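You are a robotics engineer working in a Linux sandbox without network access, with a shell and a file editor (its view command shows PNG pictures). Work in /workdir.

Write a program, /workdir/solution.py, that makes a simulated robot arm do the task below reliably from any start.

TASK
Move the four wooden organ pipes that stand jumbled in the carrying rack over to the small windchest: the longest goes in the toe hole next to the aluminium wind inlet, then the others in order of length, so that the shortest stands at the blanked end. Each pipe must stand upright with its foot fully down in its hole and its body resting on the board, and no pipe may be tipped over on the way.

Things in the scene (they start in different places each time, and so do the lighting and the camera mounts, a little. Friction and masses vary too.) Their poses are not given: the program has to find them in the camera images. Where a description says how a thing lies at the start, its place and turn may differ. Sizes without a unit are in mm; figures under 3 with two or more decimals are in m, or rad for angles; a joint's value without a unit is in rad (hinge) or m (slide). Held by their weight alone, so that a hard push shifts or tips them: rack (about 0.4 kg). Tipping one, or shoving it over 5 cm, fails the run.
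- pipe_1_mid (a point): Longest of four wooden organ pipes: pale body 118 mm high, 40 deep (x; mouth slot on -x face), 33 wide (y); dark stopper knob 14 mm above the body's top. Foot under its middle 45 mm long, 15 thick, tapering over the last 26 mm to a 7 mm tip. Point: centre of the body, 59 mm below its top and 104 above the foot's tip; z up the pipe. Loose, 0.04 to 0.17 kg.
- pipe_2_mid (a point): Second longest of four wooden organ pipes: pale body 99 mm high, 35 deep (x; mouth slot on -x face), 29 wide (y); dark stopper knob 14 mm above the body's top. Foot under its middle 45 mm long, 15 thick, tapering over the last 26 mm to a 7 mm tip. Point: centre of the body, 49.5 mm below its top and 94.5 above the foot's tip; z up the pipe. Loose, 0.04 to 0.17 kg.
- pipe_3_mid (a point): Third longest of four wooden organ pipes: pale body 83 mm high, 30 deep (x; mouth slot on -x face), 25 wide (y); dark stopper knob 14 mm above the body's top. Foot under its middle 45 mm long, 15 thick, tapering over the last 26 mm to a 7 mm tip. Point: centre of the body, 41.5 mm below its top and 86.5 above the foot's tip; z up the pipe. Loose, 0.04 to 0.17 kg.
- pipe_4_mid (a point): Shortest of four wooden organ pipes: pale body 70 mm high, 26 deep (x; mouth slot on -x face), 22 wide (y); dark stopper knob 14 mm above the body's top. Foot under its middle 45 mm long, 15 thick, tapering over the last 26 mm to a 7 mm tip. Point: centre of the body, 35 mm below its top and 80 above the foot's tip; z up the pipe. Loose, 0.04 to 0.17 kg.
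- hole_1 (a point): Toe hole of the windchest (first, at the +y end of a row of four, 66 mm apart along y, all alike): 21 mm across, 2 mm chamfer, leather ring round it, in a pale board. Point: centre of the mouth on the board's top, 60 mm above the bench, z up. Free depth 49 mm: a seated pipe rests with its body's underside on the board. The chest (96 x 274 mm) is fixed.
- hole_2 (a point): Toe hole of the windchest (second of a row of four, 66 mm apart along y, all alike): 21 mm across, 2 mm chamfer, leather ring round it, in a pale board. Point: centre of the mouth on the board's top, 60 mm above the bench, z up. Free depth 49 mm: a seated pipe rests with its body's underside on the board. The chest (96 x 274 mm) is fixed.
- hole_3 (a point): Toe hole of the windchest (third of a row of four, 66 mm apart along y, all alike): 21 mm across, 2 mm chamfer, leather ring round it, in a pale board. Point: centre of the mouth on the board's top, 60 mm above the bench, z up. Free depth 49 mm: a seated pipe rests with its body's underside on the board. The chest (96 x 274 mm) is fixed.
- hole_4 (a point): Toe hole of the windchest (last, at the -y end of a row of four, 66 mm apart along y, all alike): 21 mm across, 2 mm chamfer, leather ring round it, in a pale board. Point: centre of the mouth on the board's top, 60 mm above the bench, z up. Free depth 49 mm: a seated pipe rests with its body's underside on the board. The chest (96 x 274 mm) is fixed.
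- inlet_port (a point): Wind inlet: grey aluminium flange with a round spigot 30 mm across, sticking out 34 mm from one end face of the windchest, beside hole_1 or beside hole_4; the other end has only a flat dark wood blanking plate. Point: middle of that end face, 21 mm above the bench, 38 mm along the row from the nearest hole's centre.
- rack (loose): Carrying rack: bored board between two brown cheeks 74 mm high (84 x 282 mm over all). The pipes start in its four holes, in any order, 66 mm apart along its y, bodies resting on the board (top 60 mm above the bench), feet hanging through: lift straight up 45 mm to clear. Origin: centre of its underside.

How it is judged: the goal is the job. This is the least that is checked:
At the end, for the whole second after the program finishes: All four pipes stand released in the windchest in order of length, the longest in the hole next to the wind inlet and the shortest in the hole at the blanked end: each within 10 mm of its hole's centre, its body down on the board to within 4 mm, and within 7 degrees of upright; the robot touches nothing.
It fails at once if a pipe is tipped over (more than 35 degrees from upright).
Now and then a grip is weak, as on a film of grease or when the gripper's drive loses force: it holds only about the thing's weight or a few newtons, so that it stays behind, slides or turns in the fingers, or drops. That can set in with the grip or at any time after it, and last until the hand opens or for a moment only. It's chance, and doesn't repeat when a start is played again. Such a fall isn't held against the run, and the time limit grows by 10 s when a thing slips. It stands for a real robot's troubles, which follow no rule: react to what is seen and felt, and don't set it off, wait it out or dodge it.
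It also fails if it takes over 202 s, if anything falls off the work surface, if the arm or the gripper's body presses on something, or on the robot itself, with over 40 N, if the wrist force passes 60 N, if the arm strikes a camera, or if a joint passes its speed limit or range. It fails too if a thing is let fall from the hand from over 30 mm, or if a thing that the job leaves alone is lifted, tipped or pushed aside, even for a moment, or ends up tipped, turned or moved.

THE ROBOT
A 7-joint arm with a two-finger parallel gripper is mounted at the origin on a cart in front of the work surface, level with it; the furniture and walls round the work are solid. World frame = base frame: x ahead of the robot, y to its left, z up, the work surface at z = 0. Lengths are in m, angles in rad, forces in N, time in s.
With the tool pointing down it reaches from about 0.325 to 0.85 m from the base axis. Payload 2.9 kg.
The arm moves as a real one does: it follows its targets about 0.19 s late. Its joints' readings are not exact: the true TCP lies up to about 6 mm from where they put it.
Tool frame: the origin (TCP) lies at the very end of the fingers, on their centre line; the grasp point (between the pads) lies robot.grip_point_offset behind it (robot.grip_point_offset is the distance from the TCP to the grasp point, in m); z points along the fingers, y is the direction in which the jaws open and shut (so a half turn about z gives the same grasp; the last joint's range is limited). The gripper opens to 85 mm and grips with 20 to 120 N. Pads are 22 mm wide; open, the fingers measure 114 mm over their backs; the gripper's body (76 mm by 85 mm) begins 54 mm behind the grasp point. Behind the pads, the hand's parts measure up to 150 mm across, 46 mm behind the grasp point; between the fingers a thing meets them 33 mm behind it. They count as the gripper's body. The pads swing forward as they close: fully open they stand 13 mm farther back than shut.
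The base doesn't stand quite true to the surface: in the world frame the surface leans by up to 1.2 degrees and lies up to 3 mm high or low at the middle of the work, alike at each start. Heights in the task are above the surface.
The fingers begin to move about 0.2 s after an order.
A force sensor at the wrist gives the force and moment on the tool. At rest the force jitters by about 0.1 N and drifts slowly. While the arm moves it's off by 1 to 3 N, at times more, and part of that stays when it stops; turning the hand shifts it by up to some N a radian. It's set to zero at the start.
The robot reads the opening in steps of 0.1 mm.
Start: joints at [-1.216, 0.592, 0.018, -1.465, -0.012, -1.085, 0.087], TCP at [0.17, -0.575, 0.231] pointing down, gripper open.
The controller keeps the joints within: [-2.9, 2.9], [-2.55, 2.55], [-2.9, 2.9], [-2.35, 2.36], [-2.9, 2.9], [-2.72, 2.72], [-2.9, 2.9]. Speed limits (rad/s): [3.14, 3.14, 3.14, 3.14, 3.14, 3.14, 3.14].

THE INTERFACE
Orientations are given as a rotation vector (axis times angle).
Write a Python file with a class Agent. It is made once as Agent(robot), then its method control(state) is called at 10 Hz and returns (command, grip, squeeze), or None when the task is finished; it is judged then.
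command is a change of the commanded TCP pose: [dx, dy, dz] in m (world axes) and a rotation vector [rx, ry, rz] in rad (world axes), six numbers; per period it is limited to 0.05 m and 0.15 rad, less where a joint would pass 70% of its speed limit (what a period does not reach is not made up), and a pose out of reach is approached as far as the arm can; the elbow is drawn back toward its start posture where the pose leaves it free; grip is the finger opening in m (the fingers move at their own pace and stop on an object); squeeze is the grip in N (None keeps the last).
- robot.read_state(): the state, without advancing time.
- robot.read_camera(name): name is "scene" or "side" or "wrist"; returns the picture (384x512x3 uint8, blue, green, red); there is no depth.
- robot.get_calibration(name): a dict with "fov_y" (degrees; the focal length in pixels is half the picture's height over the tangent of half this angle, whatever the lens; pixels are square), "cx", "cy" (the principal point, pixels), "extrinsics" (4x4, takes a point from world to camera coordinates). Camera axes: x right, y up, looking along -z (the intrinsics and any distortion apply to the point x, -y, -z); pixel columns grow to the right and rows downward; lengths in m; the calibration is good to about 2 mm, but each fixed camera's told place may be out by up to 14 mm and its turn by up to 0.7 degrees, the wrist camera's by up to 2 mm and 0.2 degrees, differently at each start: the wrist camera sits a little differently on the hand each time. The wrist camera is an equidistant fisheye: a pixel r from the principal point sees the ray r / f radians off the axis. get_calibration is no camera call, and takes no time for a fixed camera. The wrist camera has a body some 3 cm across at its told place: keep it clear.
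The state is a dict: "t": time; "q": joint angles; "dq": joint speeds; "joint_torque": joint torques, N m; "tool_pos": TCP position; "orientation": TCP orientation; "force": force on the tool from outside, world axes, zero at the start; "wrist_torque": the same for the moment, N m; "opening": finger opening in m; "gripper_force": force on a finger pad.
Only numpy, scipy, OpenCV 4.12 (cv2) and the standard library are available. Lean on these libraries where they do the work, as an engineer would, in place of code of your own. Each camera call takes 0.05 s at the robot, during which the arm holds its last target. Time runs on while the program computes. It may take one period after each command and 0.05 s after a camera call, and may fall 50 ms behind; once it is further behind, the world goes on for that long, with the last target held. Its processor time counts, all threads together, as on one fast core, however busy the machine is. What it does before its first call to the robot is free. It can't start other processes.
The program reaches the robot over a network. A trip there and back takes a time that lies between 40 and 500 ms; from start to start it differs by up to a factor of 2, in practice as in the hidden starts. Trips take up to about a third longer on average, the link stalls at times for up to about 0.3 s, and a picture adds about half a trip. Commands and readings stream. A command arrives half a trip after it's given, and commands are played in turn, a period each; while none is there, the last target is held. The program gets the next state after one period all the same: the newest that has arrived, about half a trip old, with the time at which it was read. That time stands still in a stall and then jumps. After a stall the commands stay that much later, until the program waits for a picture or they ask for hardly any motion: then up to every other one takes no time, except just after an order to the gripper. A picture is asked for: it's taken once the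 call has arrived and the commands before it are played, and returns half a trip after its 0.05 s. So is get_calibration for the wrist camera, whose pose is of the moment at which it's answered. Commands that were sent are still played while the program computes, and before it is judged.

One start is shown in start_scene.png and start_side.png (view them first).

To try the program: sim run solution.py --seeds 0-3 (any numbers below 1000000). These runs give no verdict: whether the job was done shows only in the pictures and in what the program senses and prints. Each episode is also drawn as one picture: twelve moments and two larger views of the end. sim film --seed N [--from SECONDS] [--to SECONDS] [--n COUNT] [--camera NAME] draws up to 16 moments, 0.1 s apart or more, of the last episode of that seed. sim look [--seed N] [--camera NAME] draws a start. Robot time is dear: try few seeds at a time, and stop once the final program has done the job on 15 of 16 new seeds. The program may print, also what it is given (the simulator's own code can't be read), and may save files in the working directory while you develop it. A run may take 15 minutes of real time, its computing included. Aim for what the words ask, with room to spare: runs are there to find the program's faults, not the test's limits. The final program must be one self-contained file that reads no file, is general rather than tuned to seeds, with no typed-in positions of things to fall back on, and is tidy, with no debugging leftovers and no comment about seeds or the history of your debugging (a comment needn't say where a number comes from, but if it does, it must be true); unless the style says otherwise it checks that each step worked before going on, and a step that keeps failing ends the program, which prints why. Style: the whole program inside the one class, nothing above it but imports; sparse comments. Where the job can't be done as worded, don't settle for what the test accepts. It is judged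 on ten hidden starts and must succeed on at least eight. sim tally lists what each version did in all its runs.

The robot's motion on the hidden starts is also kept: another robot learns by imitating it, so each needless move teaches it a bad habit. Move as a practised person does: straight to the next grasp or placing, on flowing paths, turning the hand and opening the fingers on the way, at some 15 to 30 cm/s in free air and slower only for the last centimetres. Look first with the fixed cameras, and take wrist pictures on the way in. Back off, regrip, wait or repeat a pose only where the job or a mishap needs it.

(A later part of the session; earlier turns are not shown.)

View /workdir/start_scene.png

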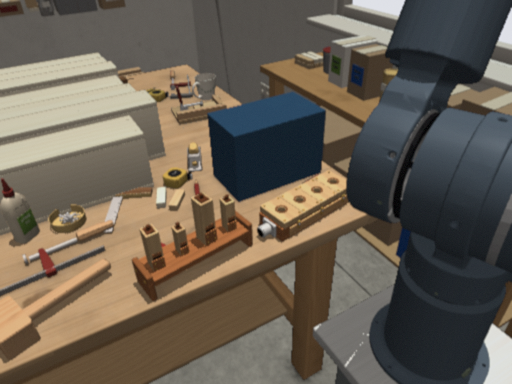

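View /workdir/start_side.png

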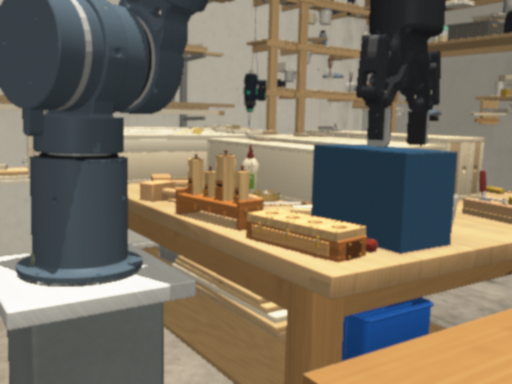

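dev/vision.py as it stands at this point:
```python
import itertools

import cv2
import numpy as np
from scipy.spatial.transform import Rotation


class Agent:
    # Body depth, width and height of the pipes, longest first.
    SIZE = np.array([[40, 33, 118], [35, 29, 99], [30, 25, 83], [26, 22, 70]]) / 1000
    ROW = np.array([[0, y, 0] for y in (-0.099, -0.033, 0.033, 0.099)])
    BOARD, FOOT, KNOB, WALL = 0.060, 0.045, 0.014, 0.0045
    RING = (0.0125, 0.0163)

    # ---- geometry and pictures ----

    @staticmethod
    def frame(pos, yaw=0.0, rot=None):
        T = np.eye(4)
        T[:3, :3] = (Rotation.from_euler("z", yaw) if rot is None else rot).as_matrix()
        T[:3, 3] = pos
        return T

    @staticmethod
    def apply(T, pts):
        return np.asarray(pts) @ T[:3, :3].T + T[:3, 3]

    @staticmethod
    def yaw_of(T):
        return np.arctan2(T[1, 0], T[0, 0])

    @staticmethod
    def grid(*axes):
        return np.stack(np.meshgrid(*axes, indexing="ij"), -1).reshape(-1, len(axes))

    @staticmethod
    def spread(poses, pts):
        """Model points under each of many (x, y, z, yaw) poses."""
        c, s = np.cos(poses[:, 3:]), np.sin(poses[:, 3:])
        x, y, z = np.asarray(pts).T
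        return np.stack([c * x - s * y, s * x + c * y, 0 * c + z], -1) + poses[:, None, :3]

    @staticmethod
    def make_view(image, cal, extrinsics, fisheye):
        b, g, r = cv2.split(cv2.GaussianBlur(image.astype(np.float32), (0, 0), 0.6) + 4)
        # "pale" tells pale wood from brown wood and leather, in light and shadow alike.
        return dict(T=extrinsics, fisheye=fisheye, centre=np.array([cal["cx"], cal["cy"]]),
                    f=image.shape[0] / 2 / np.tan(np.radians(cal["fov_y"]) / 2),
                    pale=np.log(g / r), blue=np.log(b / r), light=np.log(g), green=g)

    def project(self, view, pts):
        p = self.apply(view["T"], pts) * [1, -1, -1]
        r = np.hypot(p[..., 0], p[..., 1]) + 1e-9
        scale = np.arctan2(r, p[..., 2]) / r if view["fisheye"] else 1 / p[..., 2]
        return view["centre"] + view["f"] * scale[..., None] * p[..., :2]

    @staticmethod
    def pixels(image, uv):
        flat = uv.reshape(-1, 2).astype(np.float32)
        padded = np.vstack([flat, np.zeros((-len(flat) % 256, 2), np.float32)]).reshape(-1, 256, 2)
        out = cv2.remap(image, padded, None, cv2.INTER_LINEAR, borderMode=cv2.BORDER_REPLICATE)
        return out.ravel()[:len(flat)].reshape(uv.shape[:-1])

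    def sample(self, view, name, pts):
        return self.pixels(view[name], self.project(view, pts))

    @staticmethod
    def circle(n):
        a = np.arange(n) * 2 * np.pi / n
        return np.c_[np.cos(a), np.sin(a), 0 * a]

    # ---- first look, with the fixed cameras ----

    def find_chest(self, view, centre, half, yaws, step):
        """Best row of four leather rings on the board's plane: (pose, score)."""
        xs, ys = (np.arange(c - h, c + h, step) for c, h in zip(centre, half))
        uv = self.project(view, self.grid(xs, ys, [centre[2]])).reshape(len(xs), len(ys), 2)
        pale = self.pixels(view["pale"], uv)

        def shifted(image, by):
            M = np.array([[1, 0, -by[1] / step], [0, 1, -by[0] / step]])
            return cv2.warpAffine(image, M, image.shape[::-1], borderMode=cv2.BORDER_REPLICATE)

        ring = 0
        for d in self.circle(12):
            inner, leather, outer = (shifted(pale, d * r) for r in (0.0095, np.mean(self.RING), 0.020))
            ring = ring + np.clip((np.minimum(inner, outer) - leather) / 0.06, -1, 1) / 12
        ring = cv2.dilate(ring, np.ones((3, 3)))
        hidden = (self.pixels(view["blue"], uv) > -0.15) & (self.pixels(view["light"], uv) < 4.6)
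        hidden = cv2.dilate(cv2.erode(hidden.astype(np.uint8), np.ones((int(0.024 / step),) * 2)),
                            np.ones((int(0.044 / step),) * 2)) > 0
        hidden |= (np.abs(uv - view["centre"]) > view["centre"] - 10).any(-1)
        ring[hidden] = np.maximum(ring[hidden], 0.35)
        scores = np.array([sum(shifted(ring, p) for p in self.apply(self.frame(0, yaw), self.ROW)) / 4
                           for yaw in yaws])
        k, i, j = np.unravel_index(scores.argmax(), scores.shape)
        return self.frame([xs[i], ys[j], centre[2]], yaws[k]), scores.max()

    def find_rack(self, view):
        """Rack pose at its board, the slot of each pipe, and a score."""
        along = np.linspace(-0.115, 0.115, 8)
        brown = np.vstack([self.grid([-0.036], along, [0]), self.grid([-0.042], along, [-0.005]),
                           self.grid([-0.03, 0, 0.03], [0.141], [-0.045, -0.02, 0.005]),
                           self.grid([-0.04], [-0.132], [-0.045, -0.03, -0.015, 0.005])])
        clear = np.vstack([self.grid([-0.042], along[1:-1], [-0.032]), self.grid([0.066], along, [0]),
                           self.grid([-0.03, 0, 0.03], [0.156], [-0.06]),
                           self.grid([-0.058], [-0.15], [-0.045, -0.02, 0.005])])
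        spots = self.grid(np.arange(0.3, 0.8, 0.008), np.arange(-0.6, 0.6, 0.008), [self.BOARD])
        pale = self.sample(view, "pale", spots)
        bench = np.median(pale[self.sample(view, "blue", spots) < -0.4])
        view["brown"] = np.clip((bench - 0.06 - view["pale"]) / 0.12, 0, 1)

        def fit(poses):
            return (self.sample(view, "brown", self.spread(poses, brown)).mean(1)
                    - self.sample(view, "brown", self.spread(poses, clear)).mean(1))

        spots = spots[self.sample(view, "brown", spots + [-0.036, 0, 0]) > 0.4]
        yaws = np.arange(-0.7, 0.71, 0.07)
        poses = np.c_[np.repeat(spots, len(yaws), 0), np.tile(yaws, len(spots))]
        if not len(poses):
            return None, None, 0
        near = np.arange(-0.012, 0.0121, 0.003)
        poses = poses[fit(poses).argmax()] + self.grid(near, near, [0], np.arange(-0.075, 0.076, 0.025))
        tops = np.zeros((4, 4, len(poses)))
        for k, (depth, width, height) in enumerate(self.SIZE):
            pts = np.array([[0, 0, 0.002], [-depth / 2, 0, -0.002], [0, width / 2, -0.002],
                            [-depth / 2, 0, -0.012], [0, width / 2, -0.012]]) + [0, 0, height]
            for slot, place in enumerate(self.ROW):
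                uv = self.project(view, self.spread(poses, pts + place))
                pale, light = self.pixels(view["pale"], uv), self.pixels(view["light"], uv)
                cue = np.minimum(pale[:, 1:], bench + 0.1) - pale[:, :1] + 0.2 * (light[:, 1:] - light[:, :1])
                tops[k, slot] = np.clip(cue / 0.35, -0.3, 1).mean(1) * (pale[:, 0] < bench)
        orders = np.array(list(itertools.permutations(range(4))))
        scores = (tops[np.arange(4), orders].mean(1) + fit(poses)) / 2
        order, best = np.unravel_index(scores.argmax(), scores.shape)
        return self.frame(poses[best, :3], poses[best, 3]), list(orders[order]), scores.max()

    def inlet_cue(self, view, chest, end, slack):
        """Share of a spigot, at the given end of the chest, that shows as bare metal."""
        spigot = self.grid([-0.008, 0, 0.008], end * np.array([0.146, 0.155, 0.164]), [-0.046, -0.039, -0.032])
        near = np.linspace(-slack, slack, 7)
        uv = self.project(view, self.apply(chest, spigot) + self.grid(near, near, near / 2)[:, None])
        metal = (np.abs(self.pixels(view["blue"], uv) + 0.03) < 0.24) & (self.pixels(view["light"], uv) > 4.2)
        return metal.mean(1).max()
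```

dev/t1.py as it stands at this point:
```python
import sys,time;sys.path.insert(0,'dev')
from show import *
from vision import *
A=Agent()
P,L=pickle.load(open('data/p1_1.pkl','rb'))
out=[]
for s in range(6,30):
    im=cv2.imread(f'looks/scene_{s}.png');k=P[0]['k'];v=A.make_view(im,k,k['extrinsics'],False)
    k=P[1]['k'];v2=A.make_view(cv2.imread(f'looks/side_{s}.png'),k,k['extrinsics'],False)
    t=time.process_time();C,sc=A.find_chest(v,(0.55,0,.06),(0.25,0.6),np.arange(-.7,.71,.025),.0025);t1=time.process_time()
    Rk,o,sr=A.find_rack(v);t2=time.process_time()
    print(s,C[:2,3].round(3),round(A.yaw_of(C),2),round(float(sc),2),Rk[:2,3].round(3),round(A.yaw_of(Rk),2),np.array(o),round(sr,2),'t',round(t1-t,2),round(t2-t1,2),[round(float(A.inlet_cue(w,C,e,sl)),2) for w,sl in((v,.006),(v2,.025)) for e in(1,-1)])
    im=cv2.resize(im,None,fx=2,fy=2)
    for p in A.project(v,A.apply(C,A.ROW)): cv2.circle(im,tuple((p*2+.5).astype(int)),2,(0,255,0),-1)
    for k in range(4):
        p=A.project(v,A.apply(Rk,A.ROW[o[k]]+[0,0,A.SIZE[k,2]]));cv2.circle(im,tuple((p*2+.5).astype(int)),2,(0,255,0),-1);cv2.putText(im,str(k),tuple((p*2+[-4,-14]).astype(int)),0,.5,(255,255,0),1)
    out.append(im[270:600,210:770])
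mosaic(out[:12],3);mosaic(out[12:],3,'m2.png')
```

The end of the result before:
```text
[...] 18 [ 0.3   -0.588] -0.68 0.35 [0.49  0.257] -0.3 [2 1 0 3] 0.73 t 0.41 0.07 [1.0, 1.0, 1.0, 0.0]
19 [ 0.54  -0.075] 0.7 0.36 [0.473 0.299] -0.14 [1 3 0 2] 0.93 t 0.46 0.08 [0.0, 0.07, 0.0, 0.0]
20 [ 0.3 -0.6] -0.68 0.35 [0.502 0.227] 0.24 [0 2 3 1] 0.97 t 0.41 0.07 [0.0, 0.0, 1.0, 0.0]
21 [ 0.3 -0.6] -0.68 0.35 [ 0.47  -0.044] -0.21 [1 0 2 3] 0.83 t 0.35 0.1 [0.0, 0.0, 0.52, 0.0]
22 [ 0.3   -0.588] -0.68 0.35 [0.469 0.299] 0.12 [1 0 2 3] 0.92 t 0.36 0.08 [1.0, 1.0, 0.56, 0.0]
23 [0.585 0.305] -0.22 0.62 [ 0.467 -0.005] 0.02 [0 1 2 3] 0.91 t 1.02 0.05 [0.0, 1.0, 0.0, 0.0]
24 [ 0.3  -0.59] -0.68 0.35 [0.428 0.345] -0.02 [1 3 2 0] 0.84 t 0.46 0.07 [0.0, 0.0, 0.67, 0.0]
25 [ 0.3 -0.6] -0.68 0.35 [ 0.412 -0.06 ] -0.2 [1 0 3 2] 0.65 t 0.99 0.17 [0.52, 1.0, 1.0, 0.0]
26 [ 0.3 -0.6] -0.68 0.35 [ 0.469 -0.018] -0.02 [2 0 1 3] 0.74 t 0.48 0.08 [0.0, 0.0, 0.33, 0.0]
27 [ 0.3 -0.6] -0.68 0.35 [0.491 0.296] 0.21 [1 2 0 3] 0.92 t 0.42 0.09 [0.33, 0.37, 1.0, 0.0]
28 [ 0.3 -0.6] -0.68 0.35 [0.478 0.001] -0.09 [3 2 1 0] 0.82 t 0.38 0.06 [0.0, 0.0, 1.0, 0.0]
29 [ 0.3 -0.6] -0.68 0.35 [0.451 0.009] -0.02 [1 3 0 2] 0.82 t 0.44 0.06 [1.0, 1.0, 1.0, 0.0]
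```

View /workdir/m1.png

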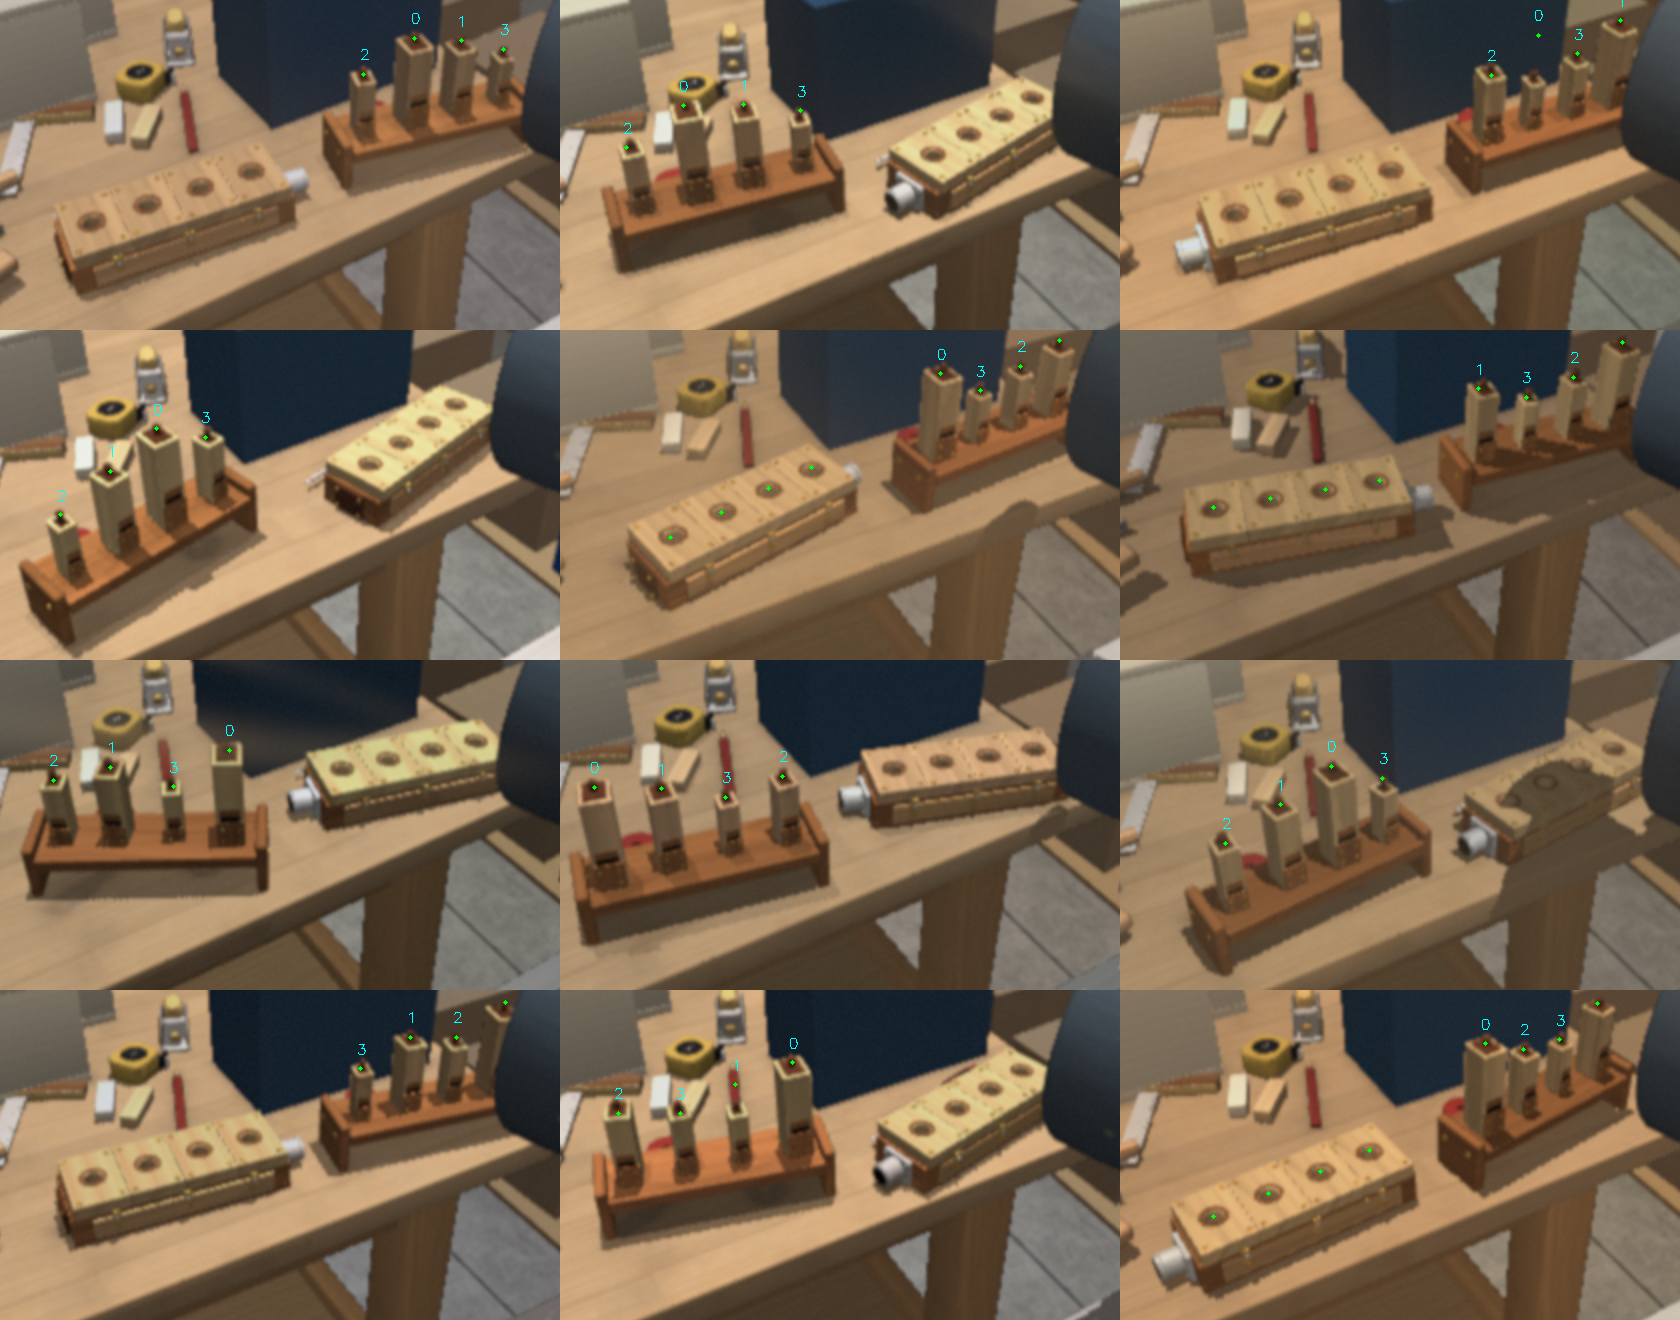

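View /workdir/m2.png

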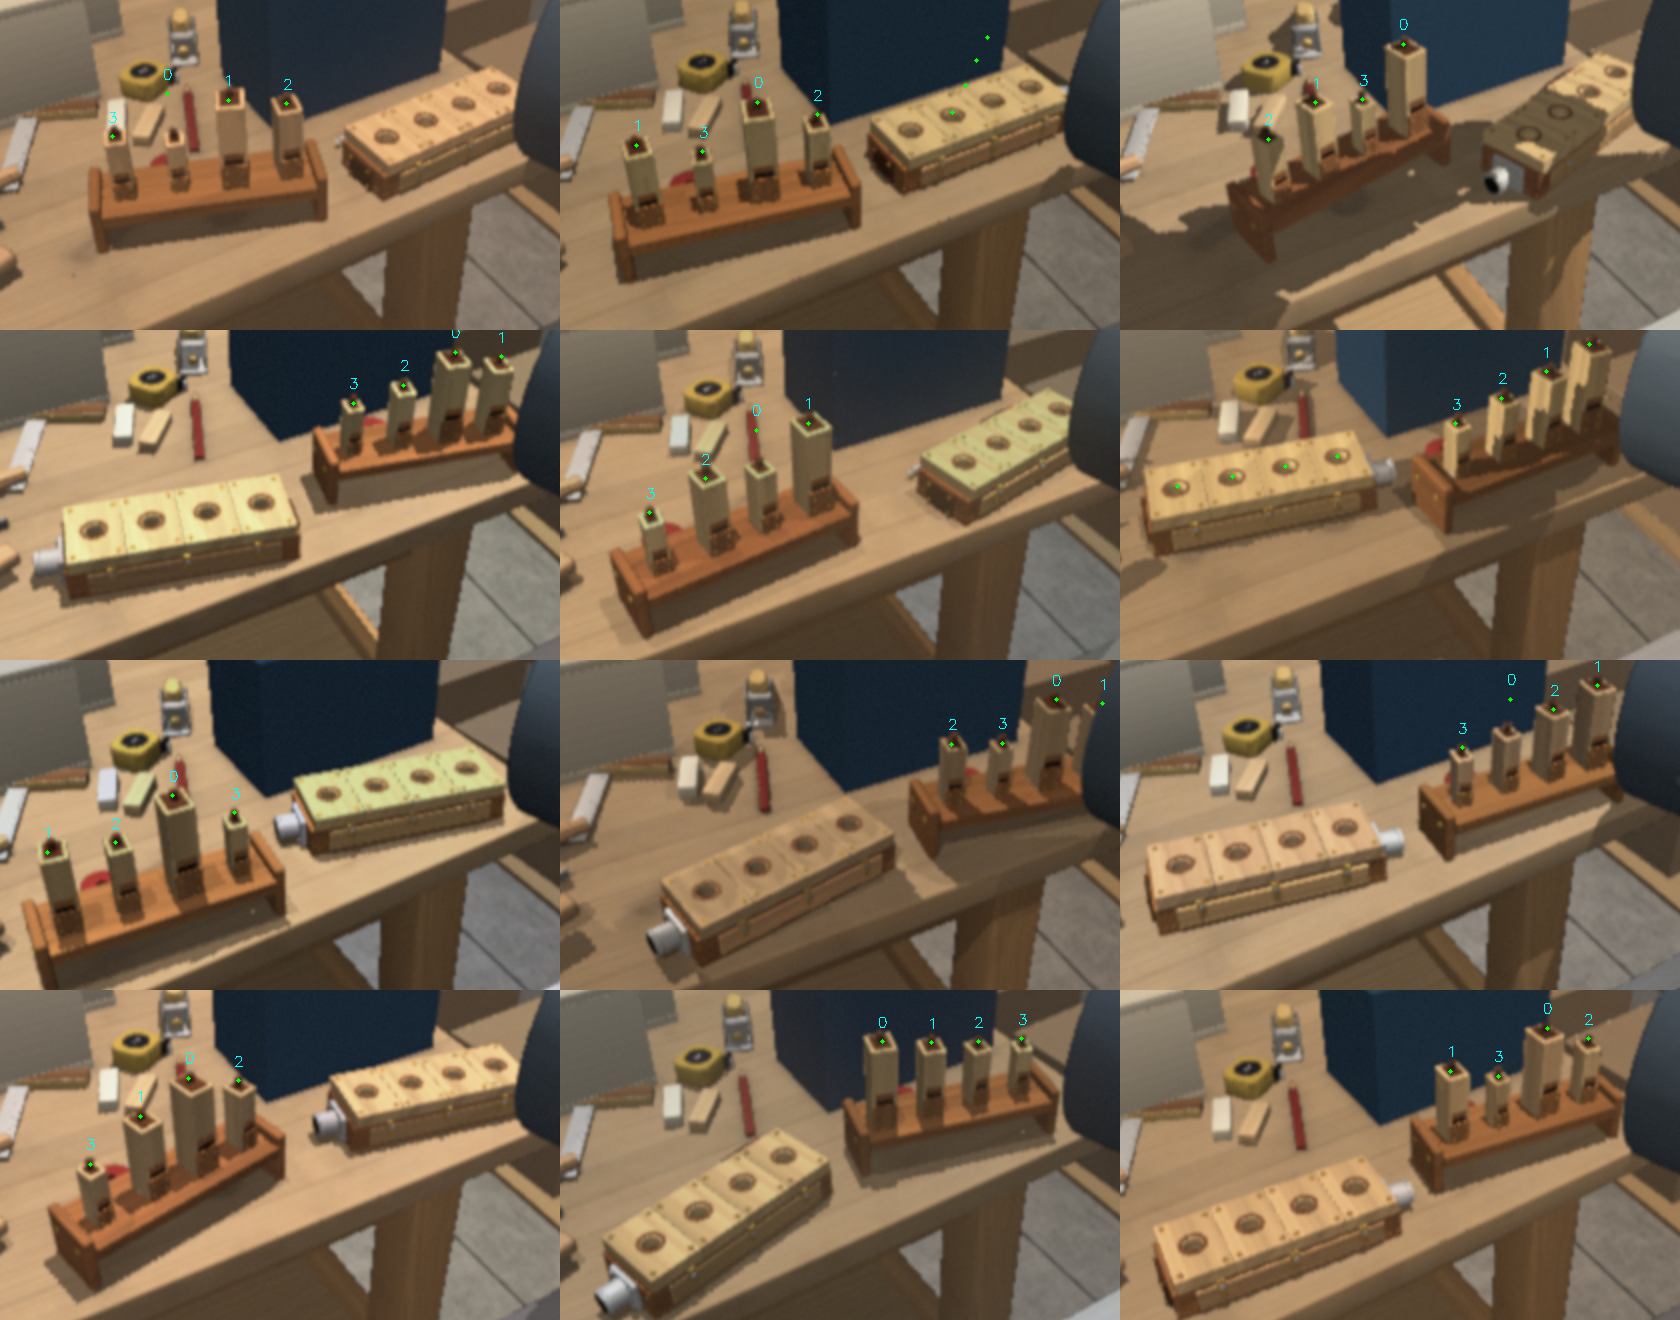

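```bash
cd /workdir; python3 - <<'E'
s=open('dev/vision.py').read()
a=s.index('    def find_chest'); b=s.index('    def inlet_cue')
s=s[:a]+'''    def find_chest(self, view, centre, half, yaws, step):
        """Best row of four ringed holes on the board's plane: (pose, score)."""
        xs, ys = (np.arange(c - h, c + h, step) for c, h in zip(centre, half))
        uv = self.project(view, self.grid(xs, ys, [centre[2]])).reshape(len(xs), len(ys), 2)
        pale, light, blue = (self.pixels(view[name], uv) for name in ("pale", "light", "blue"))

        def shifted(image, by):
            M = np.array([[1, 0, -by[1] / step], [0, 1, -by[0] / step]])
            return cv2.warpAffine(image, M, image.shape[::-1], borderMode=cv2.BORDER_REPLICATE)

        cue = np.dstack([np.minimum(pale, 0) / 0.07, light / 0.2])
        ring = sum(np.clip(shifted(cue, d * 0.022) - shifted(cue, d * np.mean(self.RING)), -1, 1).sum(2)
                   for d in self.circle(12)) / 24
        ring = cv2.dilate(ring, cv2.getStructuringElement(cv2.MORPH_CROSS, (3, 3)))
        hidden = cv2.erode(((blue > -0.15) & (light < 4.8)).astype(np.uint8), np.ones((int(0.027 / step),) * 2))
        hidden = cv2.dilate(hidden, np.ones((int(0.045 / step),) * 2)) > 0
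        hidden |= (np.abs(uv - view["centre"]) > view["centre"] - 10).any(-1)
        ring[hidden] = np.maximum(ring[hidden], 0.35)
        scores = np.array([sum(shifted(ring, p) for p in self.apply(self.frame(0, yaw), self.ROW)) / 4
                           for yaw in yaws])
        k, i, j = np.unravel_index(scores.argmax(), scores.shape)
        return self.frame([xs[i], ys[j], centre[2]], yaws[k]), scores.max()

    def find_rack(self, view):
        """Rack pose at its board, the slot of each pipe, and a score."""
        along = np.linspace(-0.115, 0.115, 8)
        brown = np.vstack([self.grid([-0.036], along, [0]), self.grid([-0.042], along, [-0.009]),
                           self.grid([-0.036, 0, 0.036], [0.141], [-0.052, -0.02, 0.008]),
                           self.grid([-0.04], [-0.134], [-0.052, -0.03, -0.015, 0.005])])
        clear = np.vstack([self.grid([-0.042], along[1:-1], [-0.02, -0.032]), self.grid([0.054], along, [0]),
                           self.grid([-0.03, 0, 0.03], [0.148], [-0.06]),
                           self.grid([-0.048], [-0.146], [-0.045, -0.02, 0.005])])
        spots = self.grid(np.arange(0.3, 0.8, 0.008), np.arange(-0.6, 0.6, 0.008), [self.BOARD])
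        bench = np.median(self.sample(view, "pale", spots)[self.sample(view, "blue", spots) < -0.4])
        view["brown"] = np.clip((bench - 0.06 - view["pale"]) / 0.12, 0, 1)

        def fit(poses):
            return (self.sample(view, "brown", self.spread(poses, brown)).mean(1)
                    - self.sample(view, "brown", self.spread(poses, clear)).mean(1))

        spots = spots[self.sample(view, "brown", spots + [-0.036, 0, 0]) > 0.4]
        yaws = np.arange(-0.7, 0.71, 0.05)
        poses = np.c_[np.repeat(spots, len(yaws), 0), np.tile(yaws, len(spots))]
        if not len(poses):
            return None, None, 0
        near = np.arange(-0.012, 0.0121, 0.002)
        poses = poses[fit(poses).argmax()] + self.grid(near, near, [0], np.arange(-0.075, 0.076, 0.025))
        tops = np.zeros((4, 4, len(poses)))
        for k, (depth, width, height) in enumerate(self.SIZE):
            x, y = depth / 2 - 0.002, width / 2 - 0.002
            pts = np.array([[0, 0, 0.001], [-x, y, 0], [-x, -y, 0], [x, y, 0], [-x, 0, -0.008], [0, y, -0.008]])
            for slot, place in enumerate(self.ROW):
                uv = self.project(view, self.spread(poses, pts + place + [0, 0, height]))
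                pale, light = self.pixels(view["pale"], uv), self.pixels(view["light"], uv)
                cue = np.minimum((pale[:, 1:] - pale[:, :1]) / 0.15, (light[:, 1:] - light[:, :1]) / 0.4 + 0.2)
                wood = np.clip(np.minimum(bench - pale[:, 0], pale[:, 0] - bench + 0.55) / 0.08, 0, 1)
                tops[k, slot] = np.clip(cue, 0, 1).mean(1) * wood
        orders = np.array(list(itertools.permutations(range(4))))
        scores = (tops[np.arange(4), orders].mean(1) + fit(poses)) / 2
        order, best = np.unravel_index(scores.argmax(), scores.shape)
        return self.frame(poses[best, :3], poses[best, 3]), list(orders[order]), scores.max()

'''+s[b:]
open('dev/vision.py','w').write(s)
E
sed -i 's/np.arange(-.7,.71,.025),.0025/np.arange(-.7,.71,.035),.003/' dev/t1.py; python3 dev/t1.py
```

View /workdir/m1.png

View /workdir/m2.png

```text
Traceback (most recent call last):
  File "/workdir/dev/t1.py", line 10, in <module>
    t=time.process_time();C,sc=A.find_chest(v,(0.55,0,.06),(0.25,0.6),np.arange(-.7,.71,.035),.003);t1=time.process_time()
                               ~~~~~~~~~~~~^^^^^^^^^^^^^^^^^^^^^^^^^^^^^^^^^^^^^^^^^^^^^^^^^^^^^^^^
  File "/workdir/dev/vision.py", line 85, in find_chest
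    ring = sum(np.clip(shifted(cue, d * 0.022) - shifted(cue, d * np.mean(self.RING)), -1, 1).sum(2)
           ~~~^^^^^^^^^^^^^^^^^^^^^^^^^^^^^^^^^^^^^^^^^^^^^^^^^^^^^^^^^^^^^^^^^^^^^^^^^^^^^^^^^^^^^^
  File "/workdir/dev/vision.py", line 85, in <genexpr>
    ring = sum(np.clip(shifted(cue, d * 0.022) - shifted(cue, d * np.mean(self.RING)), -1, 1).sum(2)
                       ~~~~~~~^^^^^^^^^^^^^^^^
  File "/workdir/dev/vision.py", line 82, in shifted
    return cv2.warpAffine(image, M, image.shape[::-1], borderMode=cv2.BORDER_REPLICATE)
           ~~~~~~~~~~~~~~^^^^^^^^^^^^^^^^^^^^^^^^^^^^^^^^^^^^^^^^^^^^^^^^^^^^^^^^^^^^^^
cv2.error: OpenCV(4.12.0) :-1: error: (-5:Bad argument) in function 'warpAffine'
> Overload resolution failed:
>  - Can't parse 'dsize'. Expected sequence length 2, got 3
>  - Can't parse 'dsize'. Expected sequence length 2, got 3
```

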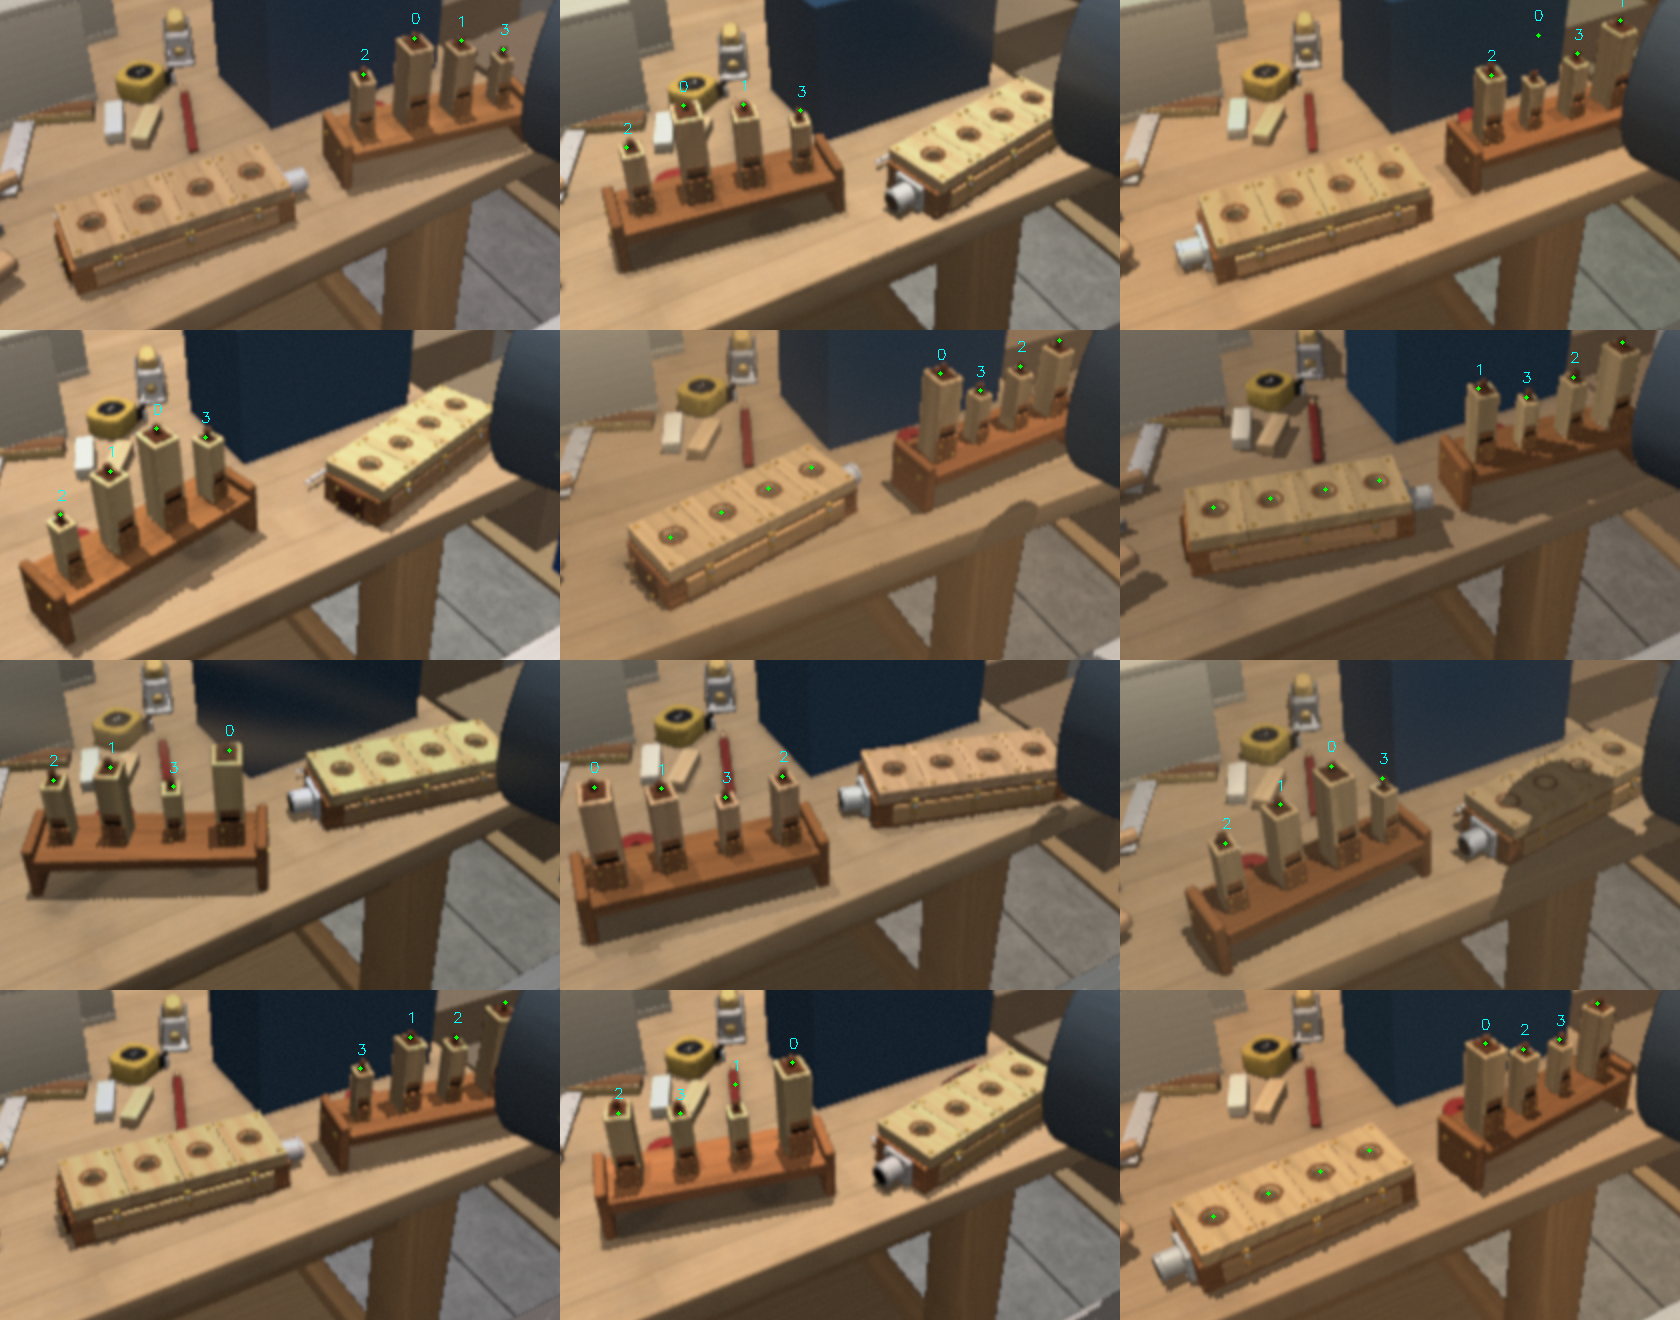

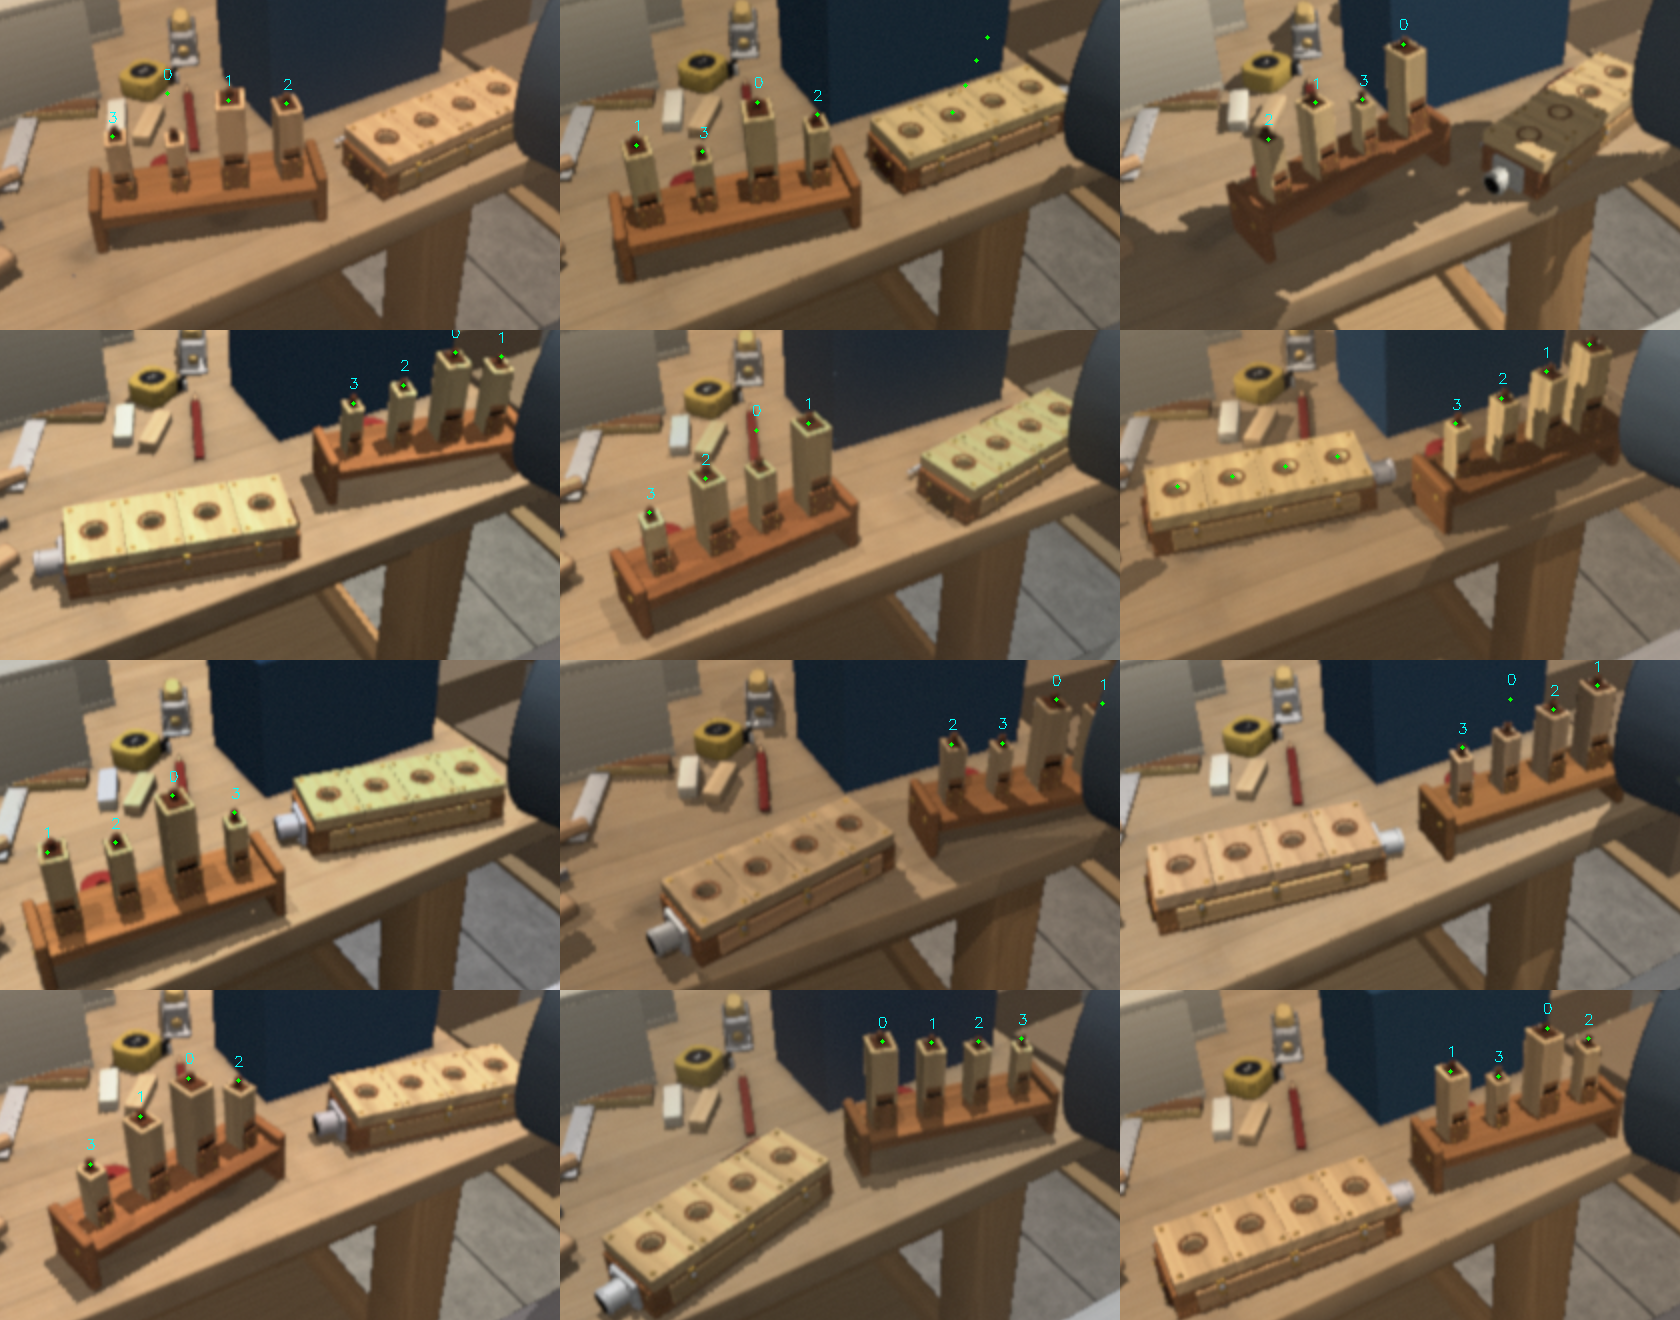

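```bash
cd /workdir; sed -i 's/image.shape\[::-1\], borderMode/image.shape[1::-1], borderMode/' dev/vision.py; sed -i "s/^mosaic.*/mosaic([cv2.resize(o,None,fx=.8,fy=.8,interpolation=cv2.INTER_AREA) for o in out],4)/" dev/t1.py; python3 dev/t1.py
```

View /workdir/m1.png

```text
6 [0.471 0.306] -0.07 0.95 [ 0.454 -0.044] -0.15 [2 1 3 0] 0.67 t 1.11 1.28 [0.0, 1.0, 0.41, 1.0]
7 [ 0.435 -0.021] 0.18 0.82 [0.5   0.306] -0.07 [2 1 3 0] 0.68 t 0.47 0.75 [0.85, 0.11, 0.0, 0.3]
8 [0.468 0.282] -0.1 0.9 [ 0.456 -0.048] -0.02 [2 0 3 1] 0.56 t 0.2 0.16 [1.0, 0.0, 0.0, 0.0]
9 [0.462 0.021] 0.32 0.87 [0.484 0.332] 0.28 [1 2 3 0] 0.85 t 0.21 0.93 [0.0, 0.0, 0.0, 0.63]
10 [0.504 0.276] 0.14 0.84 [ 0.474 -0.066] 0.05 [3 0 1 2] 0.71 t 0.22 0.14 [0.0, 0.56, 0.11, 0.0]
11 [0.519 0.282] -0.24 0.96 [ 0.466 -0.048] -0.12 [0 3 1 2] 0.78 t 0.47 0.16 [0.0, 1.0, 0.63, 0.3]
12 [ 0.498 -0.042] -0.21 0.96 [0.518 0.316] -0.52 [0 2 3 1] 0.87 t 0.3 0.13 [1.0, 0.04, 0.96, 0.37]
13 [ 0.495 -0.033] -0.28 0.85 [0.49  0.336] -0.15 [3 2 0 1] 0.92 t 0.37 3.71 [1.0, 0.04, 1.0, 0.22]
14 [ 0.441 -0.054] 0.11 0.65 [0.446 0.292] 0.15 [1 2 3 0] 0.66 t 0.24 0.12 [0.89, 0.15, 0.0, 0.11]
15 [0.519 0.288] -0.14 0.96 [ 0.464 -0.046] -0.12 [0 2 1 3] 0.69 t 0.2 0.12 [0.0, 1.0, 0.44, 0.0]
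16 [ 0.471 -0.03 ] 0.21 0.99 [0.526 0.308] -0.25 [0 3 2 1] 0.87 t 0.2 0.51 [0.96, 0.11, 0.0, 0.04]
17 [0.477 0.303] 0.04 0.99 [ 0.472 -0.04 ] 0.18 [3 0 2 1] 0.9 t 0.25 0.15 [1.0, 0.0, 0.0, 0.0]
18 [ 0.444 -0.057] 0.07 0.86 [0.474 0.26 ] -0.37 [1 0 3 2] 0.69 t 0.64 2.66 [0.0, 0.11, 0.0, 1.0]
19 [ 0.474 -0.03 ] 0.0 0.89 [0.47  0.302] -0.17 [1 3 0 2] 0.85 t 0.7 0.19 [0.0, 0.3, 0.0, 0.56]
20 [ 0.456 -0.084] 0.28 0.8 [0.504 0.228] 0.2 [0 2 3 1] 0.91 t 0.24 0.79 [0.96, 0.11, 0.15, 0.22]
21 [0.486 0.294] -0.28 1.0 [ 0.47 -0.04] -0.22 [1 0 2 3] 0.74 t 0.23 1.13 [1.0, 0.0, 0.81, 0.0]
22 [ 0.438 -0.018] 0.21 0.84 [0.458 0.304] 0.1 [0 2 1 3] 0.79 t 0.23 0.42 [0.0, 0.04, 0.0, 0.22]
23 [0.585 0.306] -0.21 0.86 [ 0.466 -0.008] 0.03 [0 1 2 3] 0.88 t 1.85 0.34 [0.0, 1.0, 0.0, 0.0]
24 [0.459 0.003] -0.24 0.98 [0.428 0.346] -0.05 [1 3 2 0] 0.79 t 0.21 1.29 [1.0, 0.07, 0.3, 0.0]
25 [0.444 0.258] 0.11 0.94 [ 0.414 -0.062] -0.22 [1 0 3 2] 0.63 t 0.46 0.12 [1.0, 0.0, 0.0, 0.0]
26 [0.504 0.33 ] -0.17 0.92 [ 0.458 -0.008] -0.02 [0 1 2 3] 0.73 t 0.23 0.22 [0.0, 1.0, 0.56, 0.04]
27 [ 0.498 -0.078] -0.17 0.98 [0.488 0.296] 0.2 [1 2 0 3] 0.88 t 0.2 0.16 [1.0, 0.11, 0.11, 0.19]
28 [0.462 0.324] 0.32 0.91 [0.478 0.004] -0.12 [3 2 1 0] 0.75 t 0.28 0.14 [1.0, 0.0, 0.0, 0.0]
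29 [0.438 0.339] -0.03 0.92 [0.464 0.   ] -0.05 [2 1 3 0] 0.66 t 0.23 0.52 [0.0, 0.96, 0.0, 1.0]
```

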